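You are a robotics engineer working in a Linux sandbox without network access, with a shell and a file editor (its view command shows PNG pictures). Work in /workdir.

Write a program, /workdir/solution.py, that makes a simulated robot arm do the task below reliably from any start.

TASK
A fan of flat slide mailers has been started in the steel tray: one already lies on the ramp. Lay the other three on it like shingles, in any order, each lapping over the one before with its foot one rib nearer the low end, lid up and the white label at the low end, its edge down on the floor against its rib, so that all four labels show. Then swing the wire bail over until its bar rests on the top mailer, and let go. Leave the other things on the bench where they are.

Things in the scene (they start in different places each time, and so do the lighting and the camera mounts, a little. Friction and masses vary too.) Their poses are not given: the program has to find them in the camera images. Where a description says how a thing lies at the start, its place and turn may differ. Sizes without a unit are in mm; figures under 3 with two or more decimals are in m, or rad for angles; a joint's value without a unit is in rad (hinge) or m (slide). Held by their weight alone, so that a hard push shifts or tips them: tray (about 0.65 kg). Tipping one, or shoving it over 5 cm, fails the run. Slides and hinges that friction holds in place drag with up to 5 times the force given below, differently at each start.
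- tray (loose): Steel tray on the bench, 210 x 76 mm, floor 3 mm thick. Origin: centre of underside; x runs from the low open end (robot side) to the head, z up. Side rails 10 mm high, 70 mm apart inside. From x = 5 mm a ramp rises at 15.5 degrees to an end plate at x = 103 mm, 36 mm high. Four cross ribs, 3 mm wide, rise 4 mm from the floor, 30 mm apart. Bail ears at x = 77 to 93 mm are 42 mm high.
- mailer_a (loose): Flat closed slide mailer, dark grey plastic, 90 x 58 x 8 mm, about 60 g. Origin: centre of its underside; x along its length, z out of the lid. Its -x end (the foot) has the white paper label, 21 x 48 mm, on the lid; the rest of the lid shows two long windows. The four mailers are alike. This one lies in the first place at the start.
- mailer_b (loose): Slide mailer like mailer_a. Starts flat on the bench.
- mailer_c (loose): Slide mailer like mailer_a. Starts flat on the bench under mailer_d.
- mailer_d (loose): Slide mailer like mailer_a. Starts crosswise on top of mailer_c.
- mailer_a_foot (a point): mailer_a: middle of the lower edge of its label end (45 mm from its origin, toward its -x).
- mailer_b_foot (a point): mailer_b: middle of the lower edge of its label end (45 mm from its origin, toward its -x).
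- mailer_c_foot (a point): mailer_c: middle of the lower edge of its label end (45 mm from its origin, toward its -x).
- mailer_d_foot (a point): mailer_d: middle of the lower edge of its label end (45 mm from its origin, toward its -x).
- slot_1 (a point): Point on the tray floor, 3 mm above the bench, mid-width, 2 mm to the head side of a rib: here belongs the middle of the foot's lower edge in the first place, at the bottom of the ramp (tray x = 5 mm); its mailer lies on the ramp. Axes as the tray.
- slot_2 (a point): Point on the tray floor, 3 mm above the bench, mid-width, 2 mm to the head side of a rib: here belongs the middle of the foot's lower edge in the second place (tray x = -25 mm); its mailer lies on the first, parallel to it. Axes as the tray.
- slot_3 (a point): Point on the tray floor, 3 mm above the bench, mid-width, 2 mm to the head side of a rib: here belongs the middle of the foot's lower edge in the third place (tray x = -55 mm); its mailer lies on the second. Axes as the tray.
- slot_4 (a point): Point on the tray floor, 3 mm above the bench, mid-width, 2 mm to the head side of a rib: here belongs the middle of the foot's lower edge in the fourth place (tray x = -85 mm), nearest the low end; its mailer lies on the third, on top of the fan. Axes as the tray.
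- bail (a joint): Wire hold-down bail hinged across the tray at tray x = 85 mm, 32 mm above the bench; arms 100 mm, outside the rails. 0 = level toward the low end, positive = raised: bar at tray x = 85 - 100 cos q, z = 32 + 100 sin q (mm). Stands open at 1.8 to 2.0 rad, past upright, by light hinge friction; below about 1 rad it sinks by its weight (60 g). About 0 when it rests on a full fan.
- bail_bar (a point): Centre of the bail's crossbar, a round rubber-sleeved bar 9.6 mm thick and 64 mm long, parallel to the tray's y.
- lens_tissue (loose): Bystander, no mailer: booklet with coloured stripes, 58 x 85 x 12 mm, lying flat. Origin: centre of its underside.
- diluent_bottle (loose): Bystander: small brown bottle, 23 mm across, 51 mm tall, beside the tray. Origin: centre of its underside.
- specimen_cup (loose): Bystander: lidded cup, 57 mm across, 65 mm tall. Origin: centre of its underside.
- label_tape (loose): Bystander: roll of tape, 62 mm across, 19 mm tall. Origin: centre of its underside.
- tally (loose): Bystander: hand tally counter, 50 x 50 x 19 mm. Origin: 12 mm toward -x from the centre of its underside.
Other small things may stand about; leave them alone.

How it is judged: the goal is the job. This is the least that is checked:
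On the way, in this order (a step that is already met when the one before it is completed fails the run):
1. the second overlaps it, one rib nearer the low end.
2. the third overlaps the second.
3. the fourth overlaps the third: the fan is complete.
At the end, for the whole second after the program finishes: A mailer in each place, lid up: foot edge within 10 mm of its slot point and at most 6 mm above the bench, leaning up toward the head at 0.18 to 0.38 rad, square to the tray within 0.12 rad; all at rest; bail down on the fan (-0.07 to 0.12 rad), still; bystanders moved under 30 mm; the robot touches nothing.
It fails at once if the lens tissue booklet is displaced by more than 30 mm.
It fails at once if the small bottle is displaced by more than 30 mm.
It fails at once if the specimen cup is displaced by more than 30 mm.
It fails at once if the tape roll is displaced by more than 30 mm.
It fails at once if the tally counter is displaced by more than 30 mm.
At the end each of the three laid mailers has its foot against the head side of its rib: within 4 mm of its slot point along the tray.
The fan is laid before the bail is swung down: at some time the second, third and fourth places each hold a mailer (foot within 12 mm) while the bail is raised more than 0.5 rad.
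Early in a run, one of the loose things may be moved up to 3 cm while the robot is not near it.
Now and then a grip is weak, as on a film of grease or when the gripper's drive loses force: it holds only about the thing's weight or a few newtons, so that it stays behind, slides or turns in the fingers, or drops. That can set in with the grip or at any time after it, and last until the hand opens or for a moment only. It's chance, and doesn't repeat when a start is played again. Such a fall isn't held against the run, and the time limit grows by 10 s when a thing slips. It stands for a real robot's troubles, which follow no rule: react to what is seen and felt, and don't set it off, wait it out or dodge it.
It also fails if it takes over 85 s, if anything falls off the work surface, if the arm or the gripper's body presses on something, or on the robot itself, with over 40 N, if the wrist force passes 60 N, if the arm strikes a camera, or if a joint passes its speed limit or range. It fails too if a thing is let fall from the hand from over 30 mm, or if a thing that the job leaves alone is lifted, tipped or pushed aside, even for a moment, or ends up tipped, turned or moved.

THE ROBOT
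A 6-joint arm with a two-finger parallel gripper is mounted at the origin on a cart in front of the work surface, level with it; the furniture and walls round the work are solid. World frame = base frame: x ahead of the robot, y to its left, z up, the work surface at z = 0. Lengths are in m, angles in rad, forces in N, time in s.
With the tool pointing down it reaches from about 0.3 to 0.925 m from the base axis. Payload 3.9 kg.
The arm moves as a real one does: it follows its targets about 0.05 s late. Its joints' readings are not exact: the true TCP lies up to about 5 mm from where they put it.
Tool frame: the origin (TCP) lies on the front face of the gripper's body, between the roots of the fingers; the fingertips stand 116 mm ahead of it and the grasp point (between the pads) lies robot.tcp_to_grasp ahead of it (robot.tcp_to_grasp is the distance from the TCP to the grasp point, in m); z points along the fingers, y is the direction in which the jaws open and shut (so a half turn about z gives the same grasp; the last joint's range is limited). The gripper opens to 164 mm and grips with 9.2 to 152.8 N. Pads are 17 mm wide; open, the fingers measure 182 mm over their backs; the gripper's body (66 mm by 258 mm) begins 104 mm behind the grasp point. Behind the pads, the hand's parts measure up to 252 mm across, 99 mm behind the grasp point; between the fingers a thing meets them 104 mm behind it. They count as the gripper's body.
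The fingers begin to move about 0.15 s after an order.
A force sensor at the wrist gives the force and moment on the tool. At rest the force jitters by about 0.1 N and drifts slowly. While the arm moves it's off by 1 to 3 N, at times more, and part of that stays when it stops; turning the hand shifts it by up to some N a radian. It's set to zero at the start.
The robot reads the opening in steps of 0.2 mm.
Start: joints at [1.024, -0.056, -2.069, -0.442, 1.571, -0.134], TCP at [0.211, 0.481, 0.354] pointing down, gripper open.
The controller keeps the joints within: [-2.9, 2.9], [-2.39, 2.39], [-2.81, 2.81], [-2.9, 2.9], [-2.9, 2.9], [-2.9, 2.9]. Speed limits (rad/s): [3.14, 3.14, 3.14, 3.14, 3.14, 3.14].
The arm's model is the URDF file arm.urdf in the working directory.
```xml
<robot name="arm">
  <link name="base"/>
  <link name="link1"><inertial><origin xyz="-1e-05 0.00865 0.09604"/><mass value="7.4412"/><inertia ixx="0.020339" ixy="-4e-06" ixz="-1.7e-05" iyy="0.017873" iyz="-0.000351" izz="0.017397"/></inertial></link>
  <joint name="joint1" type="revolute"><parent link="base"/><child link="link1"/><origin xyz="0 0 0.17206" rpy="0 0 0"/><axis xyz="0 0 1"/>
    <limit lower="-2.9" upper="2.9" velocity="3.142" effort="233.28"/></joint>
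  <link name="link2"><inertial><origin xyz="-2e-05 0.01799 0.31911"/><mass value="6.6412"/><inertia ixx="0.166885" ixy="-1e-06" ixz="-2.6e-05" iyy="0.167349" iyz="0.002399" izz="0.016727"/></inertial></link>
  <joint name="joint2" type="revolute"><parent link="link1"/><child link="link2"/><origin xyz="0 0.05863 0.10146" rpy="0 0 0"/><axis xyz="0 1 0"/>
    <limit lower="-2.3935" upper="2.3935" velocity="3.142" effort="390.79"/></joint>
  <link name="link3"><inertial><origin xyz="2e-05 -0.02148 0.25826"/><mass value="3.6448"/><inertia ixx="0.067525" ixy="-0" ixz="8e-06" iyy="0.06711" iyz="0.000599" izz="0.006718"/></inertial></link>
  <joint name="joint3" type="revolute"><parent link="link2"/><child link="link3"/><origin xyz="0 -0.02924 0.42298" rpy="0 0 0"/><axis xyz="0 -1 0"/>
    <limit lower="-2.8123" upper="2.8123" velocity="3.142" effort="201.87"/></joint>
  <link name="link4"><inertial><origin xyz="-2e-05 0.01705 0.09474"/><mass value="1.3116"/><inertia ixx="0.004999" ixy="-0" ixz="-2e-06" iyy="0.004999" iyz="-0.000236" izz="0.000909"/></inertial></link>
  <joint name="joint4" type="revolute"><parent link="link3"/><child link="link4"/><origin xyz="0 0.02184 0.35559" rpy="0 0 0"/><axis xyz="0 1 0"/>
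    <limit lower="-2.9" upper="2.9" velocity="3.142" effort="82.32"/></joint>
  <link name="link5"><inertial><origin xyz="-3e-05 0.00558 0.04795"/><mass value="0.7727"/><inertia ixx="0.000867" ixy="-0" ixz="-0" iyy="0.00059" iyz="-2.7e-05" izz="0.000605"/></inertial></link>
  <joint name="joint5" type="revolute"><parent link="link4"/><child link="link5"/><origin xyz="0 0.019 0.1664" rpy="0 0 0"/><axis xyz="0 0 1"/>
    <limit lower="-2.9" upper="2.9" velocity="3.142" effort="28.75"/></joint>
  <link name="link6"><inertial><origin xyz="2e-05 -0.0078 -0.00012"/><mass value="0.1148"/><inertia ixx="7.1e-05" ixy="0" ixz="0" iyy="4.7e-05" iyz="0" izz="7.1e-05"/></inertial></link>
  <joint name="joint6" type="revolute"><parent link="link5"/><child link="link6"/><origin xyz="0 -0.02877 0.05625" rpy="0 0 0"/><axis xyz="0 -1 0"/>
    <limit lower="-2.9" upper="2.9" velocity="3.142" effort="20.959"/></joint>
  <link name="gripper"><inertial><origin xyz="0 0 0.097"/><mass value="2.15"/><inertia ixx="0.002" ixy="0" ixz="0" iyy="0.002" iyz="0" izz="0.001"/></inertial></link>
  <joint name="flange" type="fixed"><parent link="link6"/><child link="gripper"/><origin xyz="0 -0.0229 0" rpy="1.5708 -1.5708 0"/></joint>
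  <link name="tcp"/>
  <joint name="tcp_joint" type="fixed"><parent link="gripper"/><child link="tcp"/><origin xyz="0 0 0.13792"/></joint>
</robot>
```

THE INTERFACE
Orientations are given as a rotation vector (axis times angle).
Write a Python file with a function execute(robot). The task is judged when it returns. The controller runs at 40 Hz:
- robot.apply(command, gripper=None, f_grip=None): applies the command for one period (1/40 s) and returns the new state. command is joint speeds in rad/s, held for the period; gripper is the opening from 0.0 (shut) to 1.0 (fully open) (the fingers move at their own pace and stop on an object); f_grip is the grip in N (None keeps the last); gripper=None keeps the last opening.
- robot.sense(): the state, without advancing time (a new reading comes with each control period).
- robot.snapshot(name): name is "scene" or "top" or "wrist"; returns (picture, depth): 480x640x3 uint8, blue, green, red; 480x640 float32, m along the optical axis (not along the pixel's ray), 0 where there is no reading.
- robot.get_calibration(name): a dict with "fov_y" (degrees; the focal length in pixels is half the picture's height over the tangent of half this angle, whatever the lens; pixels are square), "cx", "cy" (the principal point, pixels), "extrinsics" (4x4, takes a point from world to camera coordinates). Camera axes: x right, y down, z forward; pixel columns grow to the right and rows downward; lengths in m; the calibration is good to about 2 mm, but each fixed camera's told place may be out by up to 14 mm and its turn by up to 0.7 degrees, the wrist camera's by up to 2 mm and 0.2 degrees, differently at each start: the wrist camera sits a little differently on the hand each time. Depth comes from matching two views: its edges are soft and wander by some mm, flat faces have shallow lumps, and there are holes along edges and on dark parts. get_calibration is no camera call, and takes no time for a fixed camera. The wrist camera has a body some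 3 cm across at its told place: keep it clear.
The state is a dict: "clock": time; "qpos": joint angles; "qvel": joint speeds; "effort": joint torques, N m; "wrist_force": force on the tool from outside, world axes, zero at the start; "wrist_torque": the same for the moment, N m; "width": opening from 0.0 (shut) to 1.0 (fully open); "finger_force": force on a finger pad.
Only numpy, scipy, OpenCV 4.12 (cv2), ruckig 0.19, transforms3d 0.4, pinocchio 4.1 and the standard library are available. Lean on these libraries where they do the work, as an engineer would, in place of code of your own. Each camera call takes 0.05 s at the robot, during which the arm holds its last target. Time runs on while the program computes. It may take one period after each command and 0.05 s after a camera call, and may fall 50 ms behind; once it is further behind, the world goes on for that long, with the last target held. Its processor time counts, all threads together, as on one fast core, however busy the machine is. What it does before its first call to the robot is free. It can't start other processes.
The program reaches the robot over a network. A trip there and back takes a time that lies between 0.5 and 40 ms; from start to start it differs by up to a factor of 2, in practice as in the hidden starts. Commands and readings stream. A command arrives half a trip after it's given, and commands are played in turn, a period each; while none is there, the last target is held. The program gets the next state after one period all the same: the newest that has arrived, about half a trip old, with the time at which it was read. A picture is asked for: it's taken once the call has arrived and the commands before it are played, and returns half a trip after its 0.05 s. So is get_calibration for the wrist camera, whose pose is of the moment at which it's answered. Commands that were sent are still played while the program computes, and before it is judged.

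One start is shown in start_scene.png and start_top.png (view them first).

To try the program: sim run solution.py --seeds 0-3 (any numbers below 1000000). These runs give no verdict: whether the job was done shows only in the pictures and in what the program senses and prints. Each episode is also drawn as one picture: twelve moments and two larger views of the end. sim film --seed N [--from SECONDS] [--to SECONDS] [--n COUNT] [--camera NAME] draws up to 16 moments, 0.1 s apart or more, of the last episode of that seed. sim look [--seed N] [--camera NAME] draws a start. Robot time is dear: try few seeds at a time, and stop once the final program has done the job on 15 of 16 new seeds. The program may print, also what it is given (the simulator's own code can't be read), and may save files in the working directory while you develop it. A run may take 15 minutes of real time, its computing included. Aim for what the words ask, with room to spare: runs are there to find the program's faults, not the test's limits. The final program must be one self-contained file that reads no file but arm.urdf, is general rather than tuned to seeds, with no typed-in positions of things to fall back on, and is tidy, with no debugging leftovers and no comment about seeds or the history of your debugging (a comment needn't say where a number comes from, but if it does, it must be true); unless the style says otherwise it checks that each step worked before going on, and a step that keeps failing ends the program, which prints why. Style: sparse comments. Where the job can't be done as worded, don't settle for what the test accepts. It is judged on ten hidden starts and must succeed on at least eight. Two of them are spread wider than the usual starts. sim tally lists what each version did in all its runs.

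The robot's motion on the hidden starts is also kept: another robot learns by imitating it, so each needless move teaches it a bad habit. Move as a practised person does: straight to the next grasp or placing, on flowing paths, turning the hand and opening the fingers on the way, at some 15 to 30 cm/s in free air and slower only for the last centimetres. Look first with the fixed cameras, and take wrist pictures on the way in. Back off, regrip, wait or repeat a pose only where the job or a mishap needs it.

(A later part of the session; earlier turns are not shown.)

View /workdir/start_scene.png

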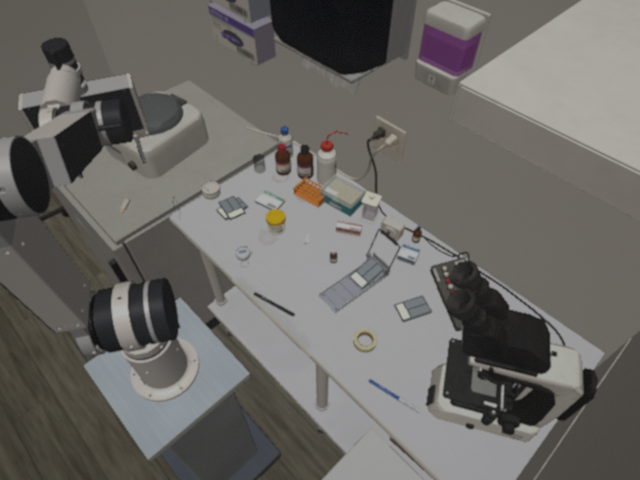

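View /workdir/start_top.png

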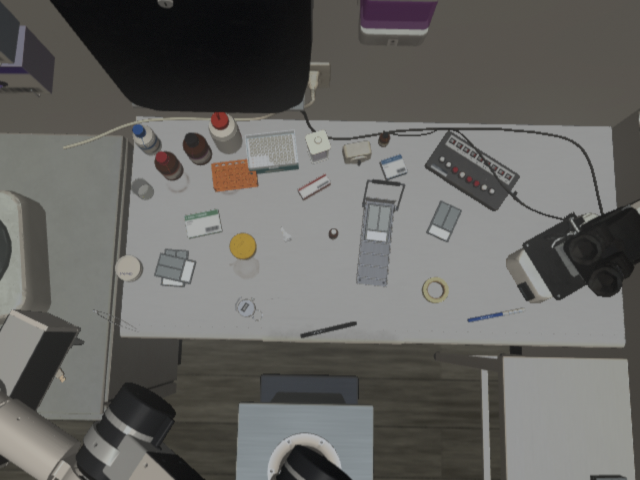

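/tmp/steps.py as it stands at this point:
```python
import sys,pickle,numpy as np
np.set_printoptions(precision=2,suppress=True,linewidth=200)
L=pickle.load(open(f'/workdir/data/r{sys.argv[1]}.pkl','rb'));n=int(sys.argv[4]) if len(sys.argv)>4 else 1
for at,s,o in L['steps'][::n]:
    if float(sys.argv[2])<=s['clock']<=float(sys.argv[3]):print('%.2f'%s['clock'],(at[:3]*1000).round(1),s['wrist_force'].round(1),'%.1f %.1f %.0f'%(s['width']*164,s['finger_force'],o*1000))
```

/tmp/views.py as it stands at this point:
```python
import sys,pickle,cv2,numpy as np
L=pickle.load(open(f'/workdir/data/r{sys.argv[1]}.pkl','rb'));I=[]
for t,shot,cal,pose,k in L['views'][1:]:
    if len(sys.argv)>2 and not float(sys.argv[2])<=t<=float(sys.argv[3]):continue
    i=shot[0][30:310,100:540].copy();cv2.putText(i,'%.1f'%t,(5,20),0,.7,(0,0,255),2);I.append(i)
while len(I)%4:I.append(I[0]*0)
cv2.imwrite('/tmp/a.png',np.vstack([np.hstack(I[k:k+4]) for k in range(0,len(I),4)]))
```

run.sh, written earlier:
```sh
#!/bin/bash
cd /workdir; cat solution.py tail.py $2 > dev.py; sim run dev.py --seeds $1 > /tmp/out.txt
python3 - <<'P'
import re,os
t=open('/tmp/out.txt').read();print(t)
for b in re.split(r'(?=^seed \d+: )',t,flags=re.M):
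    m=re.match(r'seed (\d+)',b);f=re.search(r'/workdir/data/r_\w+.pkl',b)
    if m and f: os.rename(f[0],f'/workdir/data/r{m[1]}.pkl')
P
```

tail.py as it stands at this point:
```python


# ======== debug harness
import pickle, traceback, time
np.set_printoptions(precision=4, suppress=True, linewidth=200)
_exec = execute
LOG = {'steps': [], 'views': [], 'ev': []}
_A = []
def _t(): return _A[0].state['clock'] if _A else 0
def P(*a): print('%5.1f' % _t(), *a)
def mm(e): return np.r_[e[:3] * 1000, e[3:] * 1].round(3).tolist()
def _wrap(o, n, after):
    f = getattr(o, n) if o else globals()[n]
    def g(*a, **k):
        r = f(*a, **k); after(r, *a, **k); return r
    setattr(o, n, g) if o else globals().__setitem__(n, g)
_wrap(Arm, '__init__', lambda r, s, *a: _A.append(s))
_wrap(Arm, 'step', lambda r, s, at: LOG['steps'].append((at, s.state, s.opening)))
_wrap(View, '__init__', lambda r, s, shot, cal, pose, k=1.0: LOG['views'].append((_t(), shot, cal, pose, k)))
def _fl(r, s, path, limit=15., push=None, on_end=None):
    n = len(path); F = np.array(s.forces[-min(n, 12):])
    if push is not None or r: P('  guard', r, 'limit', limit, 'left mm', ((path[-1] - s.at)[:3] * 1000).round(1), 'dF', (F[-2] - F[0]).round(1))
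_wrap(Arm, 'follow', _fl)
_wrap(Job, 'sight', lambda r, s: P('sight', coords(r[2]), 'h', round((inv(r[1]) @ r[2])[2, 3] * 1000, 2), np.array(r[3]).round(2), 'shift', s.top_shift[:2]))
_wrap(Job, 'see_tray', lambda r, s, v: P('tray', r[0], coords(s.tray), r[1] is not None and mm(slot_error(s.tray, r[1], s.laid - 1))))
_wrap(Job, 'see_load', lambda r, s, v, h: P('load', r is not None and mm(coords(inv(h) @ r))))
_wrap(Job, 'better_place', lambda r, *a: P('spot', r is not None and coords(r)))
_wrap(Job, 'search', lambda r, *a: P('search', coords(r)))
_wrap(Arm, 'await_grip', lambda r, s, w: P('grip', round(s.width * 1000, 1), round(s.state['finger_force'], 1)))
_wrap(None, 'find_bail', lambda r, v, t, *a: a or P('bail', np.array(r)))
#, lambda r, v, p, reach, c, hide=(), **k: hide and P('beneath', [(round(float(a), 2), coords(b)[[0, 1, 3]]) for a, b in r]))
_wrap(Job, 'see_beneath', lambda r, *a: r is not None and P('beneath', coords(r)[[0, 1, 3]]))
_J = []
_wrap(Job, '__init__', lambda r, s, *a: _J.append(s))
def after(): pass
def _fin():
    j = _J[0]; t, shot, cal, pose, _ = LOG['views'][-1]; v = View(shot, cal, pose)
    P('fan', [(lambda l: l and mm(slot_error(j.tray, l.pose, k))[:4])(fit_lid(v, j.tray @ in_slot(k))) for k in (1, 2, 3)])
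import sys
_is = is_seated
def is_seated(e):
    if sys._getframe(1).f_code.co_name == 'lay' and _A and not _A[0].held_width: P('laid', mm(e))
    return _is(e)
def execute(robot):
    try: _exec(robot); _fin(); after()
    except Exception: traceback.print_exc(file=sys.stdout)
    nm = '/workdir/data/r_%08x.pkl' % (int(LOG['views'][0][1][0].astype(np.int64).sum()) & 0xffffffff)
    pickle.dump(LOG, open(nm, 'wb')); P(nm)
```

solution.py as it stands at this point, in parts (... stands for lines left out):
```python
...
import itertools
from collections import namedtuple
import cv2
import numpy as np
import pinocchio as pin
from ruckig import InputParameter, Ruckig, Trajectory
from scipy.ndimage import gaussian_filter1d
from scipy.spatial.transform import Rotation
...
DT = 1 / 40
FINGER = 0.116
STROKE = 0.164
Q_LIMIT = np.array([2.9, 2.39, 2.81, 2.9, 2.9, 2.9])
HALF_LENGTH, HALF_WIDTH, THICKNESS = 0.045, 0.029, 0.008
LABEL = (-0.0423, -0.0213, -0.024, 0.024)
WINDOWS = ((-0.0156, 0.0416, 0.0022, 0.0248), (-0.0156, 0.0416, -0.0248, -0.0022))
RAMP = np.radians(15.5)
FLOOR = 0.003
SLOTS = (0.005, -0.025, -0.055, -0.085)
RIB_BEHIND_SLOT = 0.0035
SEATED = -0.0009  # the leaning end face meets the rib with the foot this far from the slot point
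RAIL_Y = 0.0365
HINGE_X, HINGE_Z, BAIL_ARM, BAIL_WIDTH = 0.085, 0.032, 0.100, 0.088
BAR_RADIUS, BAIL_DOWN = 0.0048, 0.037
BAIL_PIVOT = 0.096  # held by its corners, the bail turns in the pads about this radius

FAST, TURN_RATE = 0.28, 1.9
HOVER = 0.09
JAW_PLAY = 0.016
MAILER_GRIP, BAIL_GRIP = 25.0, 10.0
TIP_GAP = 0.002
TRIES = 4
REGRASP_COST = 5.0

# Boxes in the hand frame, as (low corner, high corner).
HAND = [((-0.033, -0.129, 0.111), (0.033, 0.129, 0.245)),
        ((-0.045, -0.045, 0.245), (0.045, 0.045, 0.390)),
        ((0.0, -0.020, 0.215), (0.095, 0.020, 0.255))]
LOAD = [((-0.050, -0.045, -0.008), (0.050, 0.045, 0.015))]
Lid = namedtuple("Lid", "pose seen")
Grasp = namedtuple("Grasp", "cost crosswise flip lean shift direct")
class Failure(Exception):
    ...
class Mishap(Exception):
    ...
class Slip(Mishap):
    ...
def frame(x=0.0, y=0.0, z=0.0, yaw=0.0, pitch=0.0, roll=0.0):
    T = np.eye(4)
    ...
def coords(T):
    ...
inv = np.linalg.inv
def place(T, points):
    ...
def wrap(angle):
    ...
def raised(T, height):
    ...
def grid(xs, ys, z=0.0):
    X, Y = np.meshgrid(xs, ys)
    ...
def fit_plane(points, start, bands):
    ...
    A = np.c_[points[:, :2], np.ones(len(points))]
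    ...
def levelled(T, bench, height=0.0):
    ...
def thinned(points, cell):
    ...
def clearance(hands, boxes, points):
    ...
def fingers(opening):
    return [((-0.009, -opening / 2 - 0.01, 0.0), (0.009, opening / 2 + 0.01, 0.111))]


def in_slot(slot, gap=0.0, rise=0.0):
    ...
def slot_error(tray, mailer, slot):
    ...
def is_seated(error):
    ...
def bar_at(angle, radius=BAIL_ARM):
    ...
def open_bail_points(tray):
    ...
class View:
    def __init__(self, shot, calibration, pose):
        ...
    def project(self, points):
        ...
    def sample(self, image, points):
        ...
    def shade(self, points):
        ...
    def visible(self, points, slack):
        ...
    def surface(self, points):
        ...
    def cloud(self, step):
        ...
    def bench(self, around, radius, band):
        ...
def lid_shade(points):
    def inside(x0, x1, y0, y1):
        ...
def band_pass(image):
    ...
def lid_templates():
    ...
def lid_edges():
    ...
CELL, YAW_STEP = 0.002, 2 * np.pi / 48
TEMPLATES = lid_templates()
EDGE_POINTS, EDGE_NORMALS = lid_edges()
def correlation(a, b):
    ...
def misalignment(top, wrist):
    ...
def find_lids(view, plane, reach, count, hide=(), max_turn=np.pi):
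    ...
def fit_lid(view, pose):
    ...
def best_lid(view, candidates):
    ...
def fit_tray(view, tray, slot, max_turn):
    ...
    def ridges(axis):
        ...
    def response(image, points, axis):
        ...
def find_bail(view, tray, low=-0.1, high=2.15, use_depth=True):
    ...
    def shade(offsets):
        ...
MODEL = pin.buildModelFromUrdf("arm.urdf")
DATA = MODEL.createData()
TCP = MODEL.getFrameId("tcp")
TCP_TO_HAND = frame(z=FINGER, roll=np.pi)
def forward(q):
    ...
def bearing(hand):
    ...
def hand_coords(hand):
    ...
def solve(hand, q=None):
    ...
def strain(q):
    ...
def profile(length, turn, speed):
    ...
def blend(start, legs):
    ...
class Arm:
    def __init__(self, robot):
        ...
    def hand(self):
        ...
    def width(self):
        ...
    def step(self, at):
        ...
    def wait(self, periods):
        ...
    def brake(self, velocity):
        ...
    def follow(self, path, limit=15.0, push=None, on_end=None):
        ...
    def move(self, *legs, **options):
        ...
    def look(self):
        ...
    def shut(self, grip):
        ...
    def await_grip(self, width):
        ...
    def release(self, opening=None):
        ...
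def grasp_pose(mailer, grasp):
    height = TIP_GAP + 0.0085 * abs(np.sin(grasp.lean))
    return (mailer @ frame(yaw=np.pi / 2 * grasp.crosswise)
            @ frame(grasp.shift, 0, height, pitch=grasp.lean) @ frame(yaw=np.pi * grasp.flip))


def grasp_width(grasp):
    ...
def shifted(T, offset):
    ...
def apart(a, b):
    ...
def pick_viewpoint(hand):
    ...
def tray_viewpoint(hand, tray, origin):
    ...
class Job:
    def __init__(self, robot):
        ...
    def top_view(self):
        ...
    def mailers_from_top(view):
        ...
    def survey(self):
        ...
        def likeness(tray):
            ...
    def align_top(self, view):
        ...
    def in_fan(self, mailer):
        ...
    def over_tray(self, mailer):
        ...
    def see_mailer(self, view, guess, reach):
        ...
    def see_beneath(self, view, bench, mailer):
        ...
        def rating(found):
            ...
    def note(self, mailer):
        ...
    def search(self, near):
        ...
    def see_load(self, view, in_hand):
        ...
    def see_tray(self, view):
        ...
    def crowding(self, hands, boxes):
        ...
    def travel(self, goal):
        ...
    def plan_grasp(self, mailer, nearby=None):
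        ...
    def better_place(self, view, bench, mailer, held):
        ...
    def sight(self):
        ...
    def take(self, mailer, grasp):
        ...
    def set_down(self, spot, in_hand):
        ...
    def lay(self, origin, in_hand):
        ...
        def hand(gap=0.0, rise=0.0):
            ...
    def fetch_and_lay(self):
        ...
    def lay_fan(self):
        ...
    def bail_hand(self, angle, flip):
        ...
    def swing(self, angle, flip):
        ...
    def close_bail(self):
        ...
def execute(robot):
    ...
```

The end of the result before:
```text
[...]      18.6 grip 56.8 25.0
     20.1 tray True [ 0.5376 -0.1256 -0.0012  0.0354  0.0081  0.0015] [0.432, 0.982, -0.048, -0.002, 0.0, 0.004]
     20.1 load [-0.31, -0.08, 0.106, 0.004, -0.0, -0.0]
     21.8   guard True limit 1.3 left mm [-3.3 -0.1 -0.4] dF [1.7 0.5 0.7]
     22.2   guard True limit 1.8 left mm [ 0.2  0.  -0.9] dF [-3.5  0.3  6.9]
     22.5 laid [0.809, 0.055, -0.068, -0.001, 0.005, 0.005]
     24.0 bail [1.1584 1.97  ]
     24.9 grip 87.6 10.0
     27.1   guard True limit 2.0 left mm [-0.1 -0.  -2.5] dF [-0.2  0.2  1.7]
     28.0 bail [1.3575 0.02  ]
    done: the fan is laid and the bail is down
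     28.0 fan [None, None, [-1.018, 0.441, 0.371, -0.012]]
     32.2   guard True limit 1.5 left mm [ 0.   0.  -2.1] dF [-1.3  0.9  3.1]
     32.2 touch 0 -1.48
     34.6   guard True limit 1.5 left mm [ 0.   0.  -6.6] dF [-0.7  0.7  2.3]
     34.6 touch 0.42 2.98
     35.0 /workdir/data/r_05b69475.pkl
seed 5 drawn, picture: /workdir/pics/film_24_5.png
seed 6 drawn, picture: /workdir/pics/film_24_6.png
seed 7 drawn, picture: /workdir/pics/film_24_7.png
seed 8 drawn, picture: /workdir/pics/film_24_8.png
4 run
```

```bash
cd /workdir; sed -i 's/^TIP_GAP = 0.002/TIP_GAP, TIP_HALF_WIDTH = 0.0012, 0.0105/; s/height = TIP_GAP + 0.0085 \*/height = TIP_GAP + TIP_HALF_WIDTH */; s/((-0.009, -opening \/ 2 - 0.01, 0.0), (0.009, /((-TIP_HALF_WIDTH, -opening \/ 2 - 0.01, 0.0), (TIP_HALF_WIDTH, /' solution.py
python3 - <<'E'
t=open('tail.py').read()
t=t.replace("if push is not None or r: P(","if (push is not None) != r: P(")
t=t.replace("def _fin():\n","""def _fin():
    w = [s['clock'] for _, s, o in LOG['steps'] if o == 0 and .5 < s['finger_force'] < 9]
    if len(w) > 25: P('WEAK', len(w), w[::15])
""")
open('tail.py','w').write(t)
E
./run.sh 9-14
```

```text
seed 9: ran (29.56 s, 1.17 s of it while the program computed)
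  peaks (forces smoothed over 0.04 s; joint_speed as a share of its limit): {'wrist_N': 6.96, 'joint_speed': 0.76}
  printed:
      2.1 sight [ 0.4338  0.1844  0.0062 -0.6053 -0.0001 -0.0076] h 8.2 [0.81 0.   0.   0.17 0.01 1.  ] shift [-0.004 -0.006]
      2.1 beneath [ 0.4333  0.1871 -1.5495]
      4.1 grip 57.2 25.0
      5.9 tray True [ 0.5347 -0.0957 -0.0026  0.0422  0.0063 -0.0015] [-0.059, 1.152, 0.163, 0.011, 0.004, -0.002]
      5.9 load [-0.05, -0.989, 0.242, -0.003, 0.0, 0.0]
      8.4 laid [-0.451, 0.226, 0.628, 0.001, 0.006, 0.003]
      9.8 sight [ 0.6099 -0.2573 -0.0019  0.3243  0.0048  0.005 ] h 0.13 [0.25 0.   0.   0.05 0.   1.  ] shift [-0.004 -0.006]
     11.4 grip 57.5 25.0
     12.8 tray True [ 0.5327 -0.0941 -0.0031  0.0452  0.0059  0.002 ] [1.276, -0.238, 0.105, -0.002, 0.002, -0.001]
     12.8 load [0.401, 0.208, -0.136, 0.003, -0.0, 0.0]
     15.1 laid [0.869, 0.129, 0.207, -0.003, 0.003, -0.002]
     17.0 sight [ 0.4327  0.1882 -0.0025 -1.5588 -0.0076 -0.0069] h 0.18 [0.67 0.   0.   0.17 0.   1.  ] shift [-0.004 -0.006]
     18.4 grip 57.2 25.0
     20.2 tray True [ 0.5332 -0.095  -0.003   0.0456  0.0062 -0.001 ] [0.633, 0.995, 0.104, -0.003, -0.0, -0.001]
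     20.2 load [-0.524, 0.413, 0.342, 0.001, 0.0, -0.0]
     22.7 laid [-0.273, -0.699, 0.257, 0.002, 0.004, -0.002]
     24.2 bail [0.5106 1.922 ]
     25.1 grip 87.6 10.0
     28.1 bail [0.9182 0.044 ]
    done: the fan is laid and the bail is down
     28.1 fan [None, None, [0.2, -1.526, 0.31, 0.002]]
     28.1 /workdir/data/r_05a6bb37.pkl
seed 10: ran (32.06 s, 0.97 s of it while the program computed)
  peaks (forces smoothed over 0.04 s; joint_speed as a share of its limit): {'wrist_N': 8.92, 'joint_speed': 0.7}
  printed:
      1.8 sight [ 0.3843  0.3269  0.0042 -0.6973  0.     -0.0054] h 8.24 [0.75 0.   0.   0.3  0.   1.  ] shift [0.    0.006]
      1.8 beneath [ 0.3817  0.3238 -2.0056]
      3.5 grip 57.5 25.0
      5.6 tray True [ 0.5038 -0.0757 -0.0042 -0.2461  0.0076 -0.0014] [1.258, 1.001, 0.14, 0.017, -0.001, -0.006]
      5.6 load [0.027, 1.654, 0.812, -0.001, 0.0, 0.0]
      8.0 laid [-0.528, -0.103, 0.47, 0.002, 0.005, 0.004]
     10.6 sight [ 0.3945 -0.3902 -0.0047  2.7798 -0.007   0.0011] h 0.24 [0.8  0.   0.   0.17 0.   1.  ] shift [0.    0.006]
     12.2 grip 57.5 25.0
     14.7 tray True [ 0.5036 -0.0723 -0.0051 -0.2431  0.0076  0.0008] [0.739, -1.736, 0.06, -0.001, -0.001, 0.006]
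     14.7 load [-0.638, -0.705, 0.328, -0.0, 0.0, 0.0]
     17.1 laid [0.563, 0.832, 0.492, -0.001, 0.003, -0.001]
     19.4 sight [ 0.3842  0.3224 -0.0045 -2.0084 -0.0093 -0.0001] h 0.13 [1.25 0.   0.   0.17 0.01 1.  ] shift [0.    0.006]
     20.9 grip 57.5 25.0
     22.8 tray True [ 0.504  -0.075  -0.0051 -0.2431  0.0073 -0.0022] [0.34, 2.806, 0.175, 0.001, 0.002, -0.004]
     22.8 load [-0.668, 0.426, 0.48, -0.0, 0.0, 0.0]
     25.3 laid [-1.465, 0.231, 0.561, 0.003, 0.007, 0.002]
     26.7 bail [1.24  1.874]
     27.6 grip 87.6 10.0
     30.6 bail [1.4779 0.038 ]
    done: the fan is laid and the bail is down
     30.6 fan [None, None, [-1.976, -0.455, 0.441, 0.011]]
     30.6 /workdir/data/r_063bfbca.pkl
seed 11: ran (33.65 s, 1.07 s of it while the program computed)
  peaks (forces smoothed over 0.04 s; joint_speed as a share of its limit): {'wrist_N': 7.15, 'joint_speed': 0.67}
  printed:
      1.8 sight [ 0.3712  0.2584  0.0071 -0.6846  0.0003 -0.0094] h 8.18 [0.41 0.   0.   0.17 0.   1.  ] shift [ 0.008 -0.01 ]
      1.8 beneath [0.364  0.2306 1.4788]
      3.5 grip 57.0 25.0
      5.7 tray True [ 0.4725 -0.1972 -0.0015 -0.3036  0.0083 -0.0046] [-0.28, -0.276, -0.059, 0.017, 0.004, 0.004]
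      5.7 load [-0.436, -0.804, -0.645, 0.002, 0.0, -0.0]
      8.4 laid [-0.283, -0.031, -0.427, 0.002, 0.006, 0.006]
     10.0 sight [ 0.3446 -0.2583 -0.0009  1.2256 -0.0086  0.008 ] h -0.04 [1.   0.   0.   0.17 0.   1.  ] shift [ 0.008 -0.01 ]
     11.6 grip 57.0 25.0
     13.2 tray True [ 0.4712 -0.1961 -0.0024 -0.3006  0.0082 -0.001 ] [0.261, -0.158, -0.082, -0.002, 0.0, 0.006]
     13.2 load [0.344, 0.318, -0.85, 0.001, 0.0, -0.0]
     15.7 laid [1.093, -0.301, 0.178, -0.001, 0.004, 0.001]
     20.3 sight [ 0.3669  0.2556 -0.0015 -1.6631 -0.0066 -0.0093] h -0.0 [2.03 0.   0.   0.17 0.01 1.  ] shift [ 0.008 -0.01 ]
     21.8 grip 57.0 25.0
     23.9 tray True [ 0.4717 -0.1978 -0.0018 -0.3006  0.0078 -0.0043] [0.187, 1.173, -0.097, -0.003, 0.001, 0.006]
     23.9 load [-1.333, -0.108, -0.662, -0.0, 0.0, 0.0]
     26.7 laid [-0.69, -0.052, -0.624, -0.001, 0.006, 0.007]
     28.1 bail [1.1347 1.814 ]
     29.1 grip 87.6 10.0
     32.0 bail [1.3519 0.032 ]
    done: the fan is laid and the bail is down
     32.0 fan [[-5.427, -0.02, 20.823, -0.019], None, [-1.989, -1.089, 0.653, -0.01]]
     32.0 /workdir/data/r_05aa017b.pkl
seed 12: ran (49.3 s, 1.94 s of it while the program computed)
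  peaks (forces smoothed over 0.04 s; joint_speed as a share of its limit): {'wrist_N': 8.64, 'joint_speed': 0.7}
  printed:
      4.1 sight [ 0.6005 -0.2751  0.0069  2.911  -0.0061  0.0013] h 8.22 [5.04 1.   0.   0.05 0.   0.  ] shift [ 0.008 -0.004]
      4.1 beneath [ 0.6063 -0.2765  1.8713]
      4.1 spot [ 0.5095 -0.3276 -0.0008  1.911  -0.0021  0.0058]
      6.0 grip 89.4 25.0
     12.3 sight [ 0.5094 -0.3279 -0.0017  1.9094 -0.0057  0.0099] h 0.19 [1.18 0.   0.   0.17 0.01 1.  ] shift [ 0.004 -0.004]
     13.9 grip 57.2 25.0
     15.9 tray True [ 0.4799 -0.1267 -0.0016 -0.2182  0.008   0.0025] [0.511, 0.0, -0.116, 0.0, -0.001, -0.006]
     15.9 load [-0.105, 0.315, 0.251, 0.01, 0.0, -0.0]
     18.3 laid [0.686, 0.068, 0.301, -0.003, 0.001, -0.007]
     20.3 sight [ 0.6048 -0.2748 -0.0016  1.8743 -0.0057  0.0104] h 0.19 [1.53 0.   0.   0.17 0.01 1.  ] shift [ 0.004 -0.004]
     21.9 grip 57.0 25.0
     23.9 tray True [ 0.4796 -0.1261 -0.0018 -0.2182  0.0088  0.0027] [0.377, 0.963, -0.013, -0.007, 0.0, -0.002]
     23.9 load [0.053, 0.745, 0.311, 0.001, -0.0, -0.0]
     26.2 laid [0.3, -0.722, 0.152, 0.004, 0.001, -0.003]
     29.9 sight [ 0.4027 -0.402  -0.001  -2.3204 -0.0029 -0.0121] h 0.17 [ 9.36  0.    1.   -0.42 -0.01  0.  ] shift [ 0.004 -0.004]
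     29.9 spot [ 0.4027 -0.332  -0.0008 -1.8204  0.0033 -0.012 ]
     31.6 grip 56.5 25.0
     36.9 sight [ 0.4039 -0.3328 -0.0013 -1.8194  0.0026 -0.0055] h 0.2 [1.06 0.   0.   0.17 0.01 1.  ] shift [ 0.004 -0.004]
     38.4 grip 57.2 25.0
     40.1 tray True [ 0.4792 -0.1255 -0.002  -0.2182  0.0086  0.0033] [0.327, 0.17, 0.117, 0.004, 0.004, -0.006]
     40.1 load [-0.164, -0.939, 0.381, -0.004, 0.0, 0.0]
     42.5 laid [0.051, 0.179, 0.438, 0.003, 0.007, -0.002]
     44.0 bail [1.4473 1.856 ]
     44.9 grip 87.6 10.0
     47.8 bail [1.5817 0.044 ]
    done: the fan is laid and the bail is down
     47.8 fan [None, None, [-0.344, 0.877, 0.155, 0.023]]
     47.8 /workdir/data/r_05844d12.pkl
seed 13: ran (33.58 s, 0.92 s of it while the program computed)
  peaks (forces smoothed over 0.04 s; joint_speed as a share of its limit): {'wrist_N': 8.82, 'joint_speed': 0.74}
  printed:
      1.7 sight [ 0.3865  0.2411 -0.      1.686   0.0035  0.006 ] h 0.28 [2.12 0.   0.   0.17 0.02 1.  ] shift [ 0.004 -0.002]
      3.2 grip 56.8 25.0
    place 2: the grip slipped
      4.7 sight [ 0.3926  0.2499 -0.0002  1.6418  0.0028  0.0057] h 0.24 [0.33 0.   0.   0.17 0.   1.  ] shift [ 0.006 -0.002]
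      6.3 grip 56.8 25.0
      8.2 tray True [ 0.5519 -0.095  -0.0005 -0.1799  0.0061 -0.0044] [0.497, 0.0, -0.065, 0.0, 0.0, -0.002]
      8.2 load [-0.423, -0.046, -0.336, -0.001, 0.0, 0.0]
     10.9 laid [-0.446, -0.783, -0.751, 0.0, 0.001, 0.001]
     12.7 sight [ 0.5089  0.1784  0.007  -1.6591 -0.0073 -0.0086] h 8.15 [0.59 0.   0.   0.17 0.   1.  ] shift [ 0.006 -0.002]
     12.7 beneath [ 0.5005  0.1751 -2.6084]
     14.4 grip 57.0 25.0
     16.1 tray True [ 0.5518 -0.0942 -0.0007 -0.1769  0.0059 -0.0042] [0.212, -1.479, 0.091, -0.004, 0.006, -0.0]
     16.1 load [-0.198, -0.434, 0.248, -0.002, 0.0, 0.0]
     18.6 laid [-0.717, -0.303, -0.518, -0.001, 0.004, 0.002]
     20.8 sight [ 0.5019  0.1769 -0.0013 -2.6282 -0.0117 -0.0001] h 0.15 [1.27 0.   0.   0.3  0.   1.  ] shift [ 0.006 -0.002]
     22.3 grip 56.3 25.0
     24.5 tray True [ 0.5513 -0.0941 -0.0007 -0.1769  0.0054 -0.0044] [0.29, -0.666, -0.279, 0.001, -0.002, -0.003]
     24.5 load [0.041, -0.08, 0.118, -0.005, 0.0, 0.0]
     26.9 laid [-0.054, -0.431, -0.326, 0.003, 0.003, 0.001]
     28.3 bail [0.6134 1.814 ]
     29.2 grip 87.6 10.0
     32.1 bail [0.9854 0.044 ]
    done: the fan is laid and the bail is down
     32.1 fan [None, None, [-0.651, -1.006, -0.428, 0.005]]
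     32.1 /workdir/data/r_05db5340.pkl
seed 14: ran (13.27 s, 0.75 s of it while the program computed)
  peaks (forces smoothed over 0.04 s; joint_speed as a share of its limit): {'wrist_N': 4.33, 'joint_speed': 0.64}
  printed:
      1.9 sight [ 0.5025  0.3066 -0.0017  0.0777  0.0037 -0.0024] h 0.23 [0.34 0.   0.   0.17 0.   1.  ] shift [ 0.008 -0.026]
      3.5 grip 57.2 25.0
      6.0 tray True [ 0.4439 -0.2202 -0.0034  0.1211  0.0061  0.0052] [0.447, -0.473, 0.354, -0.034, 0.006, -0.002]
      6.0 load [-0.12, -0.609, 0.297, -0.004, 0.0, 0.0]
      8.3 laid [0.132, -0.022, 1.26, 0.003, 0.009, -0.002]
     10.0 sight [ 0.5027 -0.3932  0.0057  3.0621 -0.0115 -0.004 ] h 8.19 [ 5.12  1.    1.   -0.1   0.    0.  ] shift [ 0.008 -0.026]
     10.0 beneath [ 0.5053 -0.3853 -0.997 ]
     10.0 spot False
     11.7 grip 89.4 25.0
    stopped: no clear place to take a fresh grasp of a mailer
     12.0 fan [[-0.662, 0.045, 2.982, 0.003], None, None]
     12.0 /workdir/data/r_06217c8e.pkl
seed 9 drawn, picture: /workdir/pics/film_30_9.png
seed 10 drawn, picture: /workdir/pics/film_30_10.png
seed 11 drawn, picture: /workdir/pics/film_30_11.png
seed 12 drawn, picture: /workdir/pics/film_30_12.png
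seed 13 drawn, picture: /workdir/pics/film_30_13.png
seed 14 drawn, picture: /workdir/pics/film_30_14.png
6 run
```

```bash
cd /workdir; python3 /tmp/steps.py 13 2.6 4.0 2; for s in 14 11 13; do python3 /tmp/views.py $s 0 $([ $s = 14 ] && echo 99 || echo 9); cp /tmp/a.png /tmp/a$s.png; done; python3 -c "
import cv2,numpy as np;cv2.imwrite('/tmp/a.png',np.vstack([cv2.imread(f'/tmp/a{s}.png') for s in (14,11,13)]))"
```

View /tmp/a.png

View /workdir/pics/film_30_14.png

```text
2.63 [384.7 257.   13.4] [ 0.4  0.1 -1.9] 73.9 0.0 74
2.68 [384.7 257.   11.6] [ 0.3 -0.  -1.4] 73.9 0.0 74
2.73 [384.7 257.    9.9] [0.7 0.2 0.2] 73.9 0.0 74
2.78 [384.7 257.    8.3] [0.6 0.3 0.7] 73.9 0.0 74
2.83 [384.7 257.    6.6] [0.1 0.2 0.4] 73.9 0.0 74
2.88 [384.7 257.    4.9] [0.3 0.1 0.4] 73.9 0.0 74
2.93 [384.7 257.    3.5] [ 0.7 -0.   0.1] 73.9 0.0 0
2.98 [384.7 257.    2.9] [ 0.8  0.6 -0.7] 73.9 0.0 0
3.03 [384.7 257.    2.9] [-0.   0.1 -0.2] 73.9 0.0 0
3.08 [384.7 257.    2.9] [0.4 0.2 0.7] 70.7 0.0 0
3.13 [384.7 257.    2.9] [0.3 0.3 0.6] 64.7 0.0 0
3.18 [384.7 257.    2.9] [ 0.6  1.2 -0.4] 57.7 1.2 0
3.23 [384.7 257.    2.9] [0.5 0.3 0.2] 56.8 25.0 0
3.28 [384.7 257.    3.1] [0.3 0.2 0. ] 56.8 25.0 0
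3.33 [384.7 257.    4.4] [ 0.8  0.9 -1.2] 56.8 25.0 0
3.38 [384.7 257.    7.9] [ 0.7  0.3 -2.3] 57.0 13.6 0
3.43 [384.7 257.   14.4] [-0.2 -0.  -3.7] 57.0 10.4 0
3.48 [384.7 257.   23.7] [-0.7  1.5 -3.1] 56.8 10.0 0
3.53 [384.7 257.   34.9] [-1.   1.5 -2.5] 56.3 10.0 0
3.58 [384.7 257.   47. ] [ 1.3  0.6 -1.8] 48.0 0.0 0
3.63 [384.7 257.   56.5] [1.3 0.3 1. ] 33.1 0.0 73
3.68 [384.7 257.   62.6] [ 0.1 -0.2  3. ] 18.2 0.0 73
3.73 [384.7 257.   65.2] [-0.2  0.8  4.3] 6.7 0.0 73
3.78 [384.7 257.   65.4] [1.  0.6 2.5] 9.7 0.0 74
3.83 [384.7 257.   66.6] [ 0.3  0.4 -1. ] 15.7 0.0 74
3.88 [384.7 257.   69.8] [ 0.1  0.1 -2.7] 22.7 0.0 74
3.93 [384.7 257.   75.8] [-0.4 -0.  -2.3] 30.1 0.0 74
3.98 [384.7 257.   83.7] [ 0.6 -0.8 -0.8] 37.3 0.0 74
```

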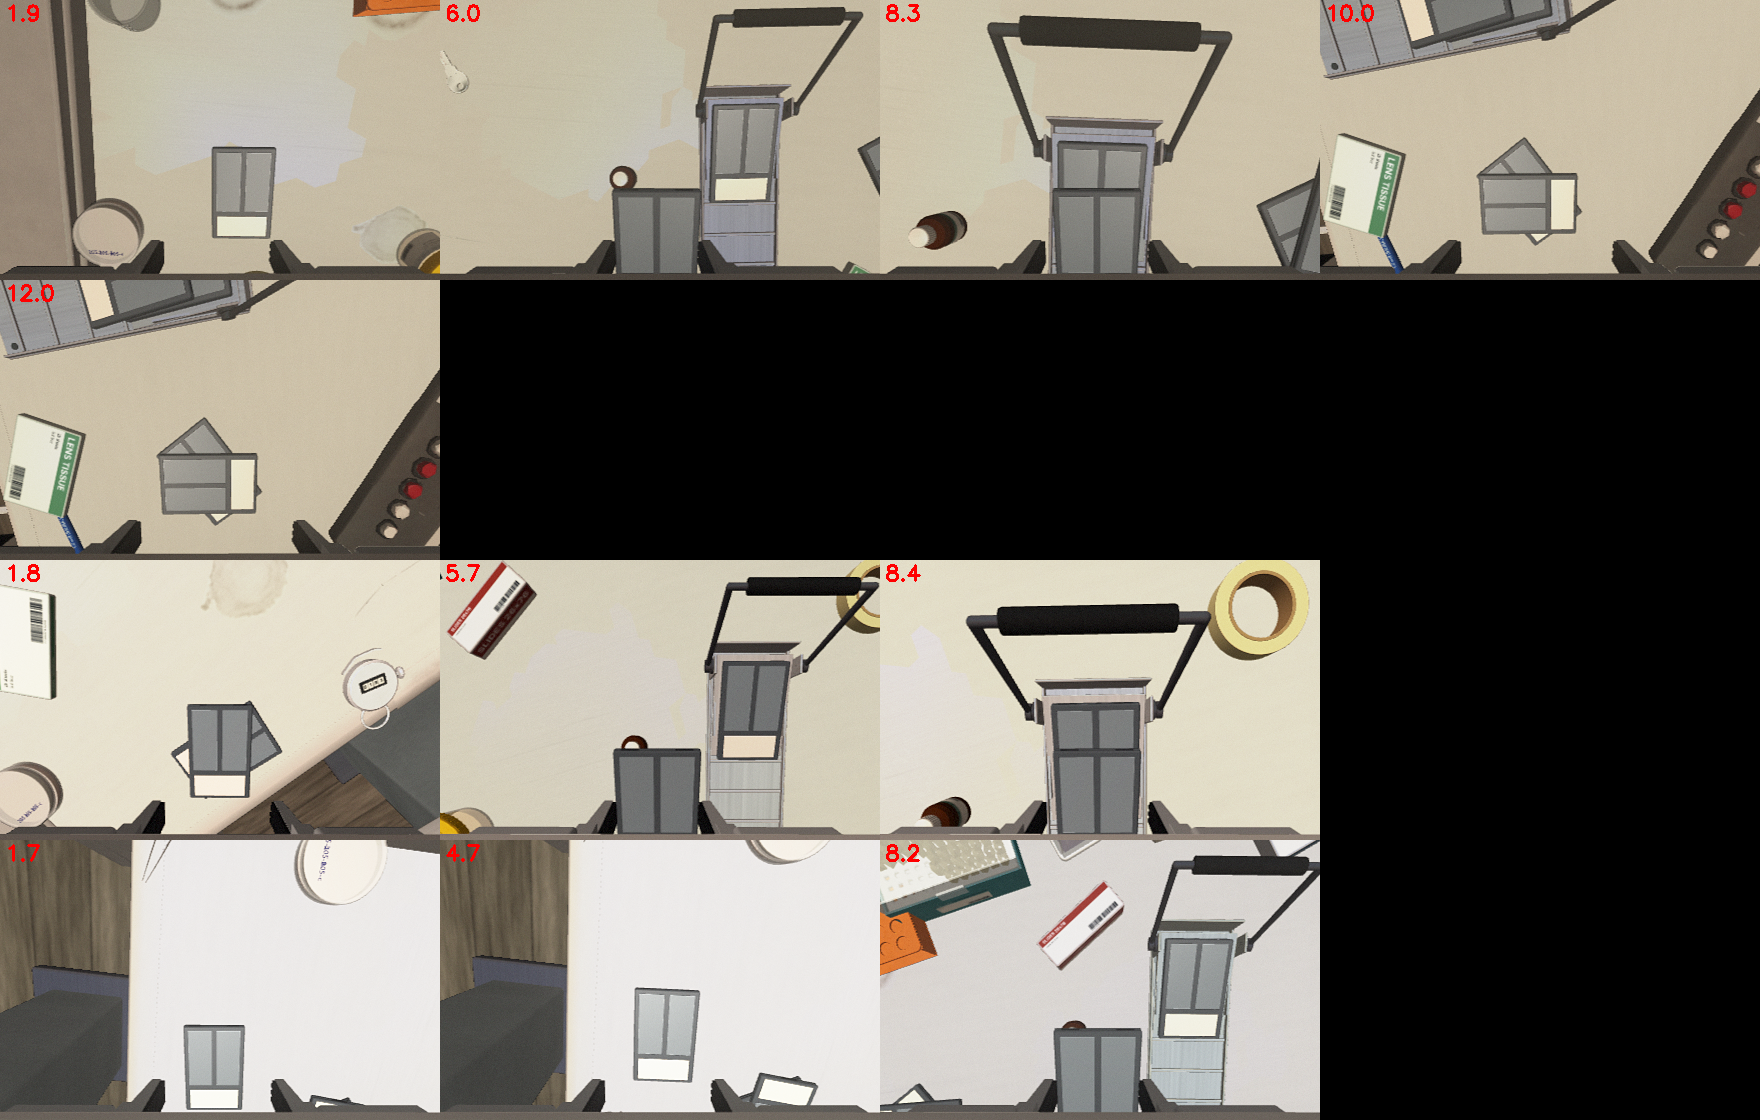

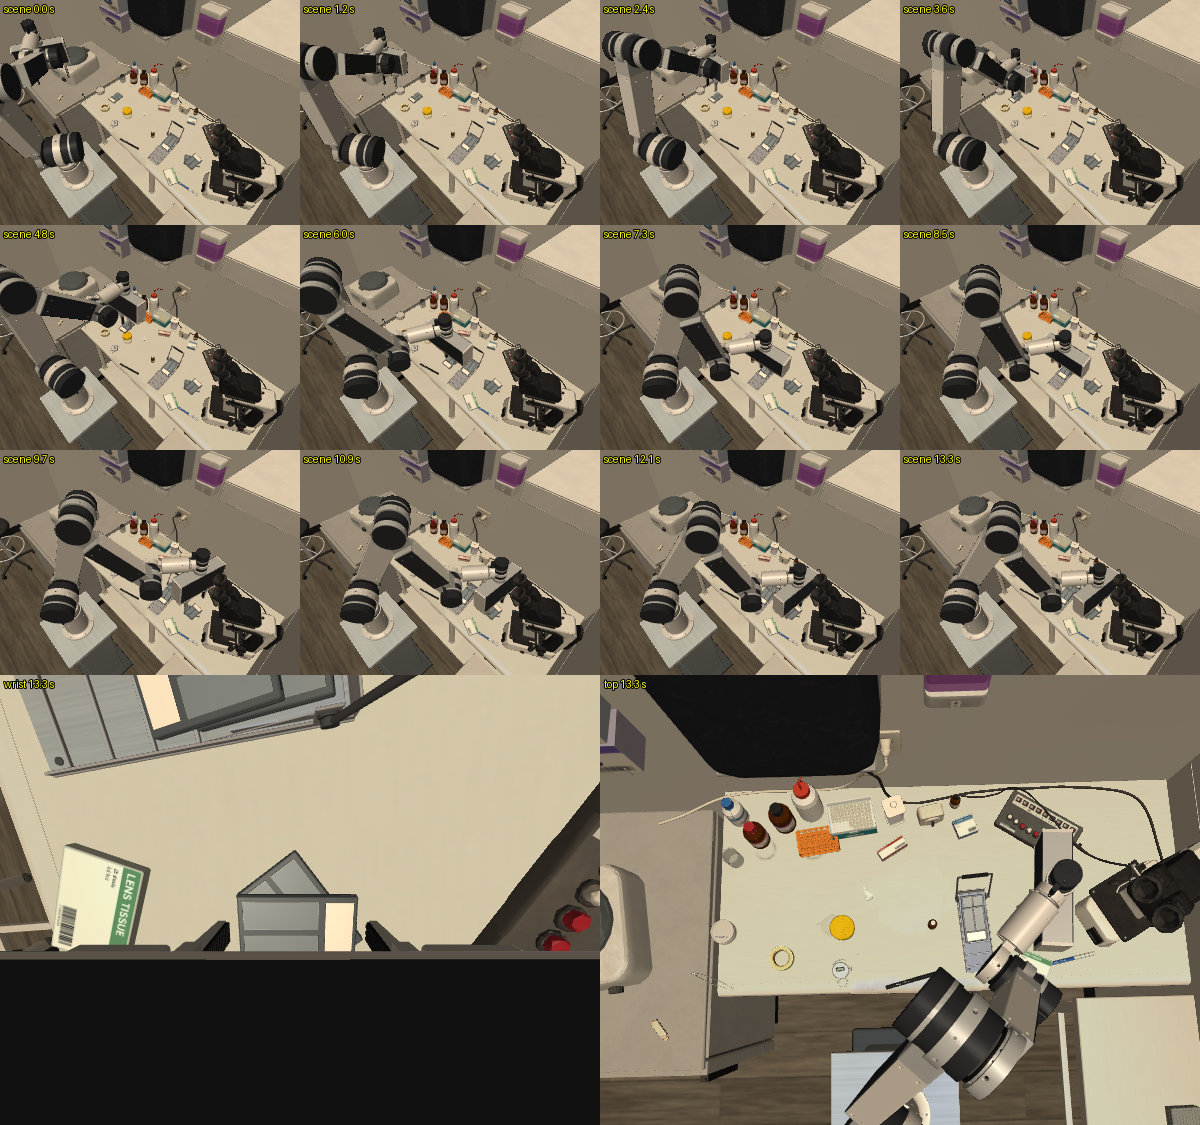

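```bash
cd /workdir; cat > /tmp/lib.py <<'E'
import sys,time,pickle;sys.path.insert(0,'/workdir')
from solution import *
import solution as S
np.set_printoptions(precision=3,suppress=True,linewidth=220)
W=pickle.load(open('data/s0.pkl','rb'))
class R:
    def __init__(s,L):s.L=L
    def snapshot(s,n):return s.L['views'][0][1]
    def get_calibration(s,n):return s.L['views'][0][2] if n=='top' else W['wrist'][2]
    def sense(s):return W['s']
def load(sd):
    L=pickle.load(open(f'data/r{sd}.pkl','rb'));j=Job(R(L))
    V=[(t,View(shot,cal,pose)) for t,shot,cal,pose,_ in L['views'][1:] if cal['fov_y']>60]
    return L,j,V
E
cat > /tmp/t5.py <<'E'
from lib import *
for sd in range(1,15):
    L,j,V=load(sd)
    print(sd,*['%.0f(y%+.1f):%s'%(t,v.pose[1,3],(misalignment(j.top,v)[:2]*1000).round().astype(int)) for t,v in V if v.pose[2,3]>.29 and t<24])
E
python3 /tmp/t5.py
```

```text
1 2(y+0.5):[  4 -12] 6(y-0.1):[ 0 -6] 11(y-0.4):[ 2 -8] 14(y-0.2):[ 0 -6] 19(y+0.4):[  0 -10] 23(y-0.1):[ 0 -6]
2 2(y+0.4):[2 0] 6(y-0.1):[-2  0] 10(y-0.2):[-2  0] 13(y-0.2):[-2  0] 22(y-0.1):[-2  0]
3 4(y-0.3):[-4 -8] 7(y-0.3):[-4 -8] 11(y-0.2):[-4 -8] 14(y-0.3):[-4 -8] 21(y-0.3):[-4 -8]
4 4(y-0.3):[ 6 -8] 11(y-0.2):[ 4 -6] 14(y-0.2):[  6 -10] 18(y-0.4):[ 6 -6] 21(y-0.2):[ 6 -8]
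5 2(y+0.3):[ 2 -4] 6(y-0.1):[ 4 -2] 10(y-0.3):[ 4 -2] 12(y-0.2):[ 4 -2] 17(y+0.2):[ 0 -4] 21(y-0.1):[ 4 -2]
6 2(y+0.5):[16 -8] 6(y-0.1):[10 -6] 10(y+0.3):[14 -8] 14(y-0.1):[10 -6] 19(y+0.4):[14 -8] 23(y-0.1):[10 -6]
7 4(y-0.3):[14  0] 8(y-0.2):[14 -2] 12(y-0.2):[12 -2] 15(y-0.2):[14 -2] 20(y-0.3):[10  0] 23(y-0.2):[14  0]
8 2(y+0.1):[-4  0] 6(y-0.0):[-6  2] 10(y-0.3):[-6  0] 13(y-0.2):[-6  2] 17(y-0.4):[-6  0] 20(y-0.2):[-6  2] 24(y-0.1):[-6  2]
9 2(y+0.1):[-4 -6] 6(y-0.0):[-4 -6] 10(y-0.2):[-4 -4] 13(y-0.2):[-4 -4] 17(y+0.1):[-4 -6] 20(y-0.0):[-4 -6]
10 2(y+0.2):[0 6] 6(y-0.0):[0 6] 11(y-0.3):[-2  4] 15(y-0.2):[0 8] 19(y+0.2):[2 4] 23(y+0.0):[0 8]
11 2(y+0.2):[  8 -10] 6(y-0.1):[  6 -10] 10(y-0.2):[  6 -10] 13(y-0.3):[  4 -10] 18(y+0.3):[ 10 -12] 20(y+0.1):[ 8 -8] 24(y-0.1):[  6 -10]
12 4(y-0.3):[ 8 -4] 12(y-0.2):[ 4 -4] 16(y-0.2):[ 8 -4] 20(y-0.2):[ 4 -2] 24(y-0.2):[ 6 -2]
13 2(y+0.4):[ 4 -2] 5(y+0.4):[ 6 -2] 8(y-0.0):[ 4 -2] 13(y+0.1):[ 4 -2] 16(y-0.0):[ 4 -2] 21(y+0.1):[ 4 -2]
14 2(y+0.3):[  8 -26] 6(y-0.1):[  2 -22] 10(y-0.3):[  0 -22] 12(y-0.3):[  0 -22]
```

```bash
cd /workdir; cat > /tmp/t5.py <<'E'
from lib import *
class R2:
    def __init__(s,D):s.D=D
    def snapshot(s,n):return s.D[n][:2]
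    def get_calibration(s,n):return s.D[n][2]
    def sense(s):return s.D['s']
for sd in range(0,14):
    D=pickle.load(open(f'data/s{sd}.pkl','rb'));j=Job(R2(D));w=D['wrist'];t=time.time()
    print(sd,misalignment(j.top,View(w[:2],w[2],inv(w[2]['extrinsics'])))*1000,round(time.time()-t,3))
E
python3 /tmp/t5.py
```

```text
0 [-6. -6.  0.] 0.031
1 [  4. -10.   0.] 0.031
2 [2. 0. 0.] 0.031
3 [  2. -14.   0.] 0.037
4 [  2. -14.   0.] 0.028
5 [ 2. -4.  0.] 0.035
6 [ 20. -12.   0.] 0.031
7 [22. -8.  0.] 0.027
8 [-4. -6.  0.] 0.038
9 [ -2. -12.   0.] 0.04
10 [0. 0. 0.] 0.027
11 [ 14. -14.   0.] 0.03
12 [ 6. -8.  0.] 0.03
13 [-8. -6.  0.] 0.03
```

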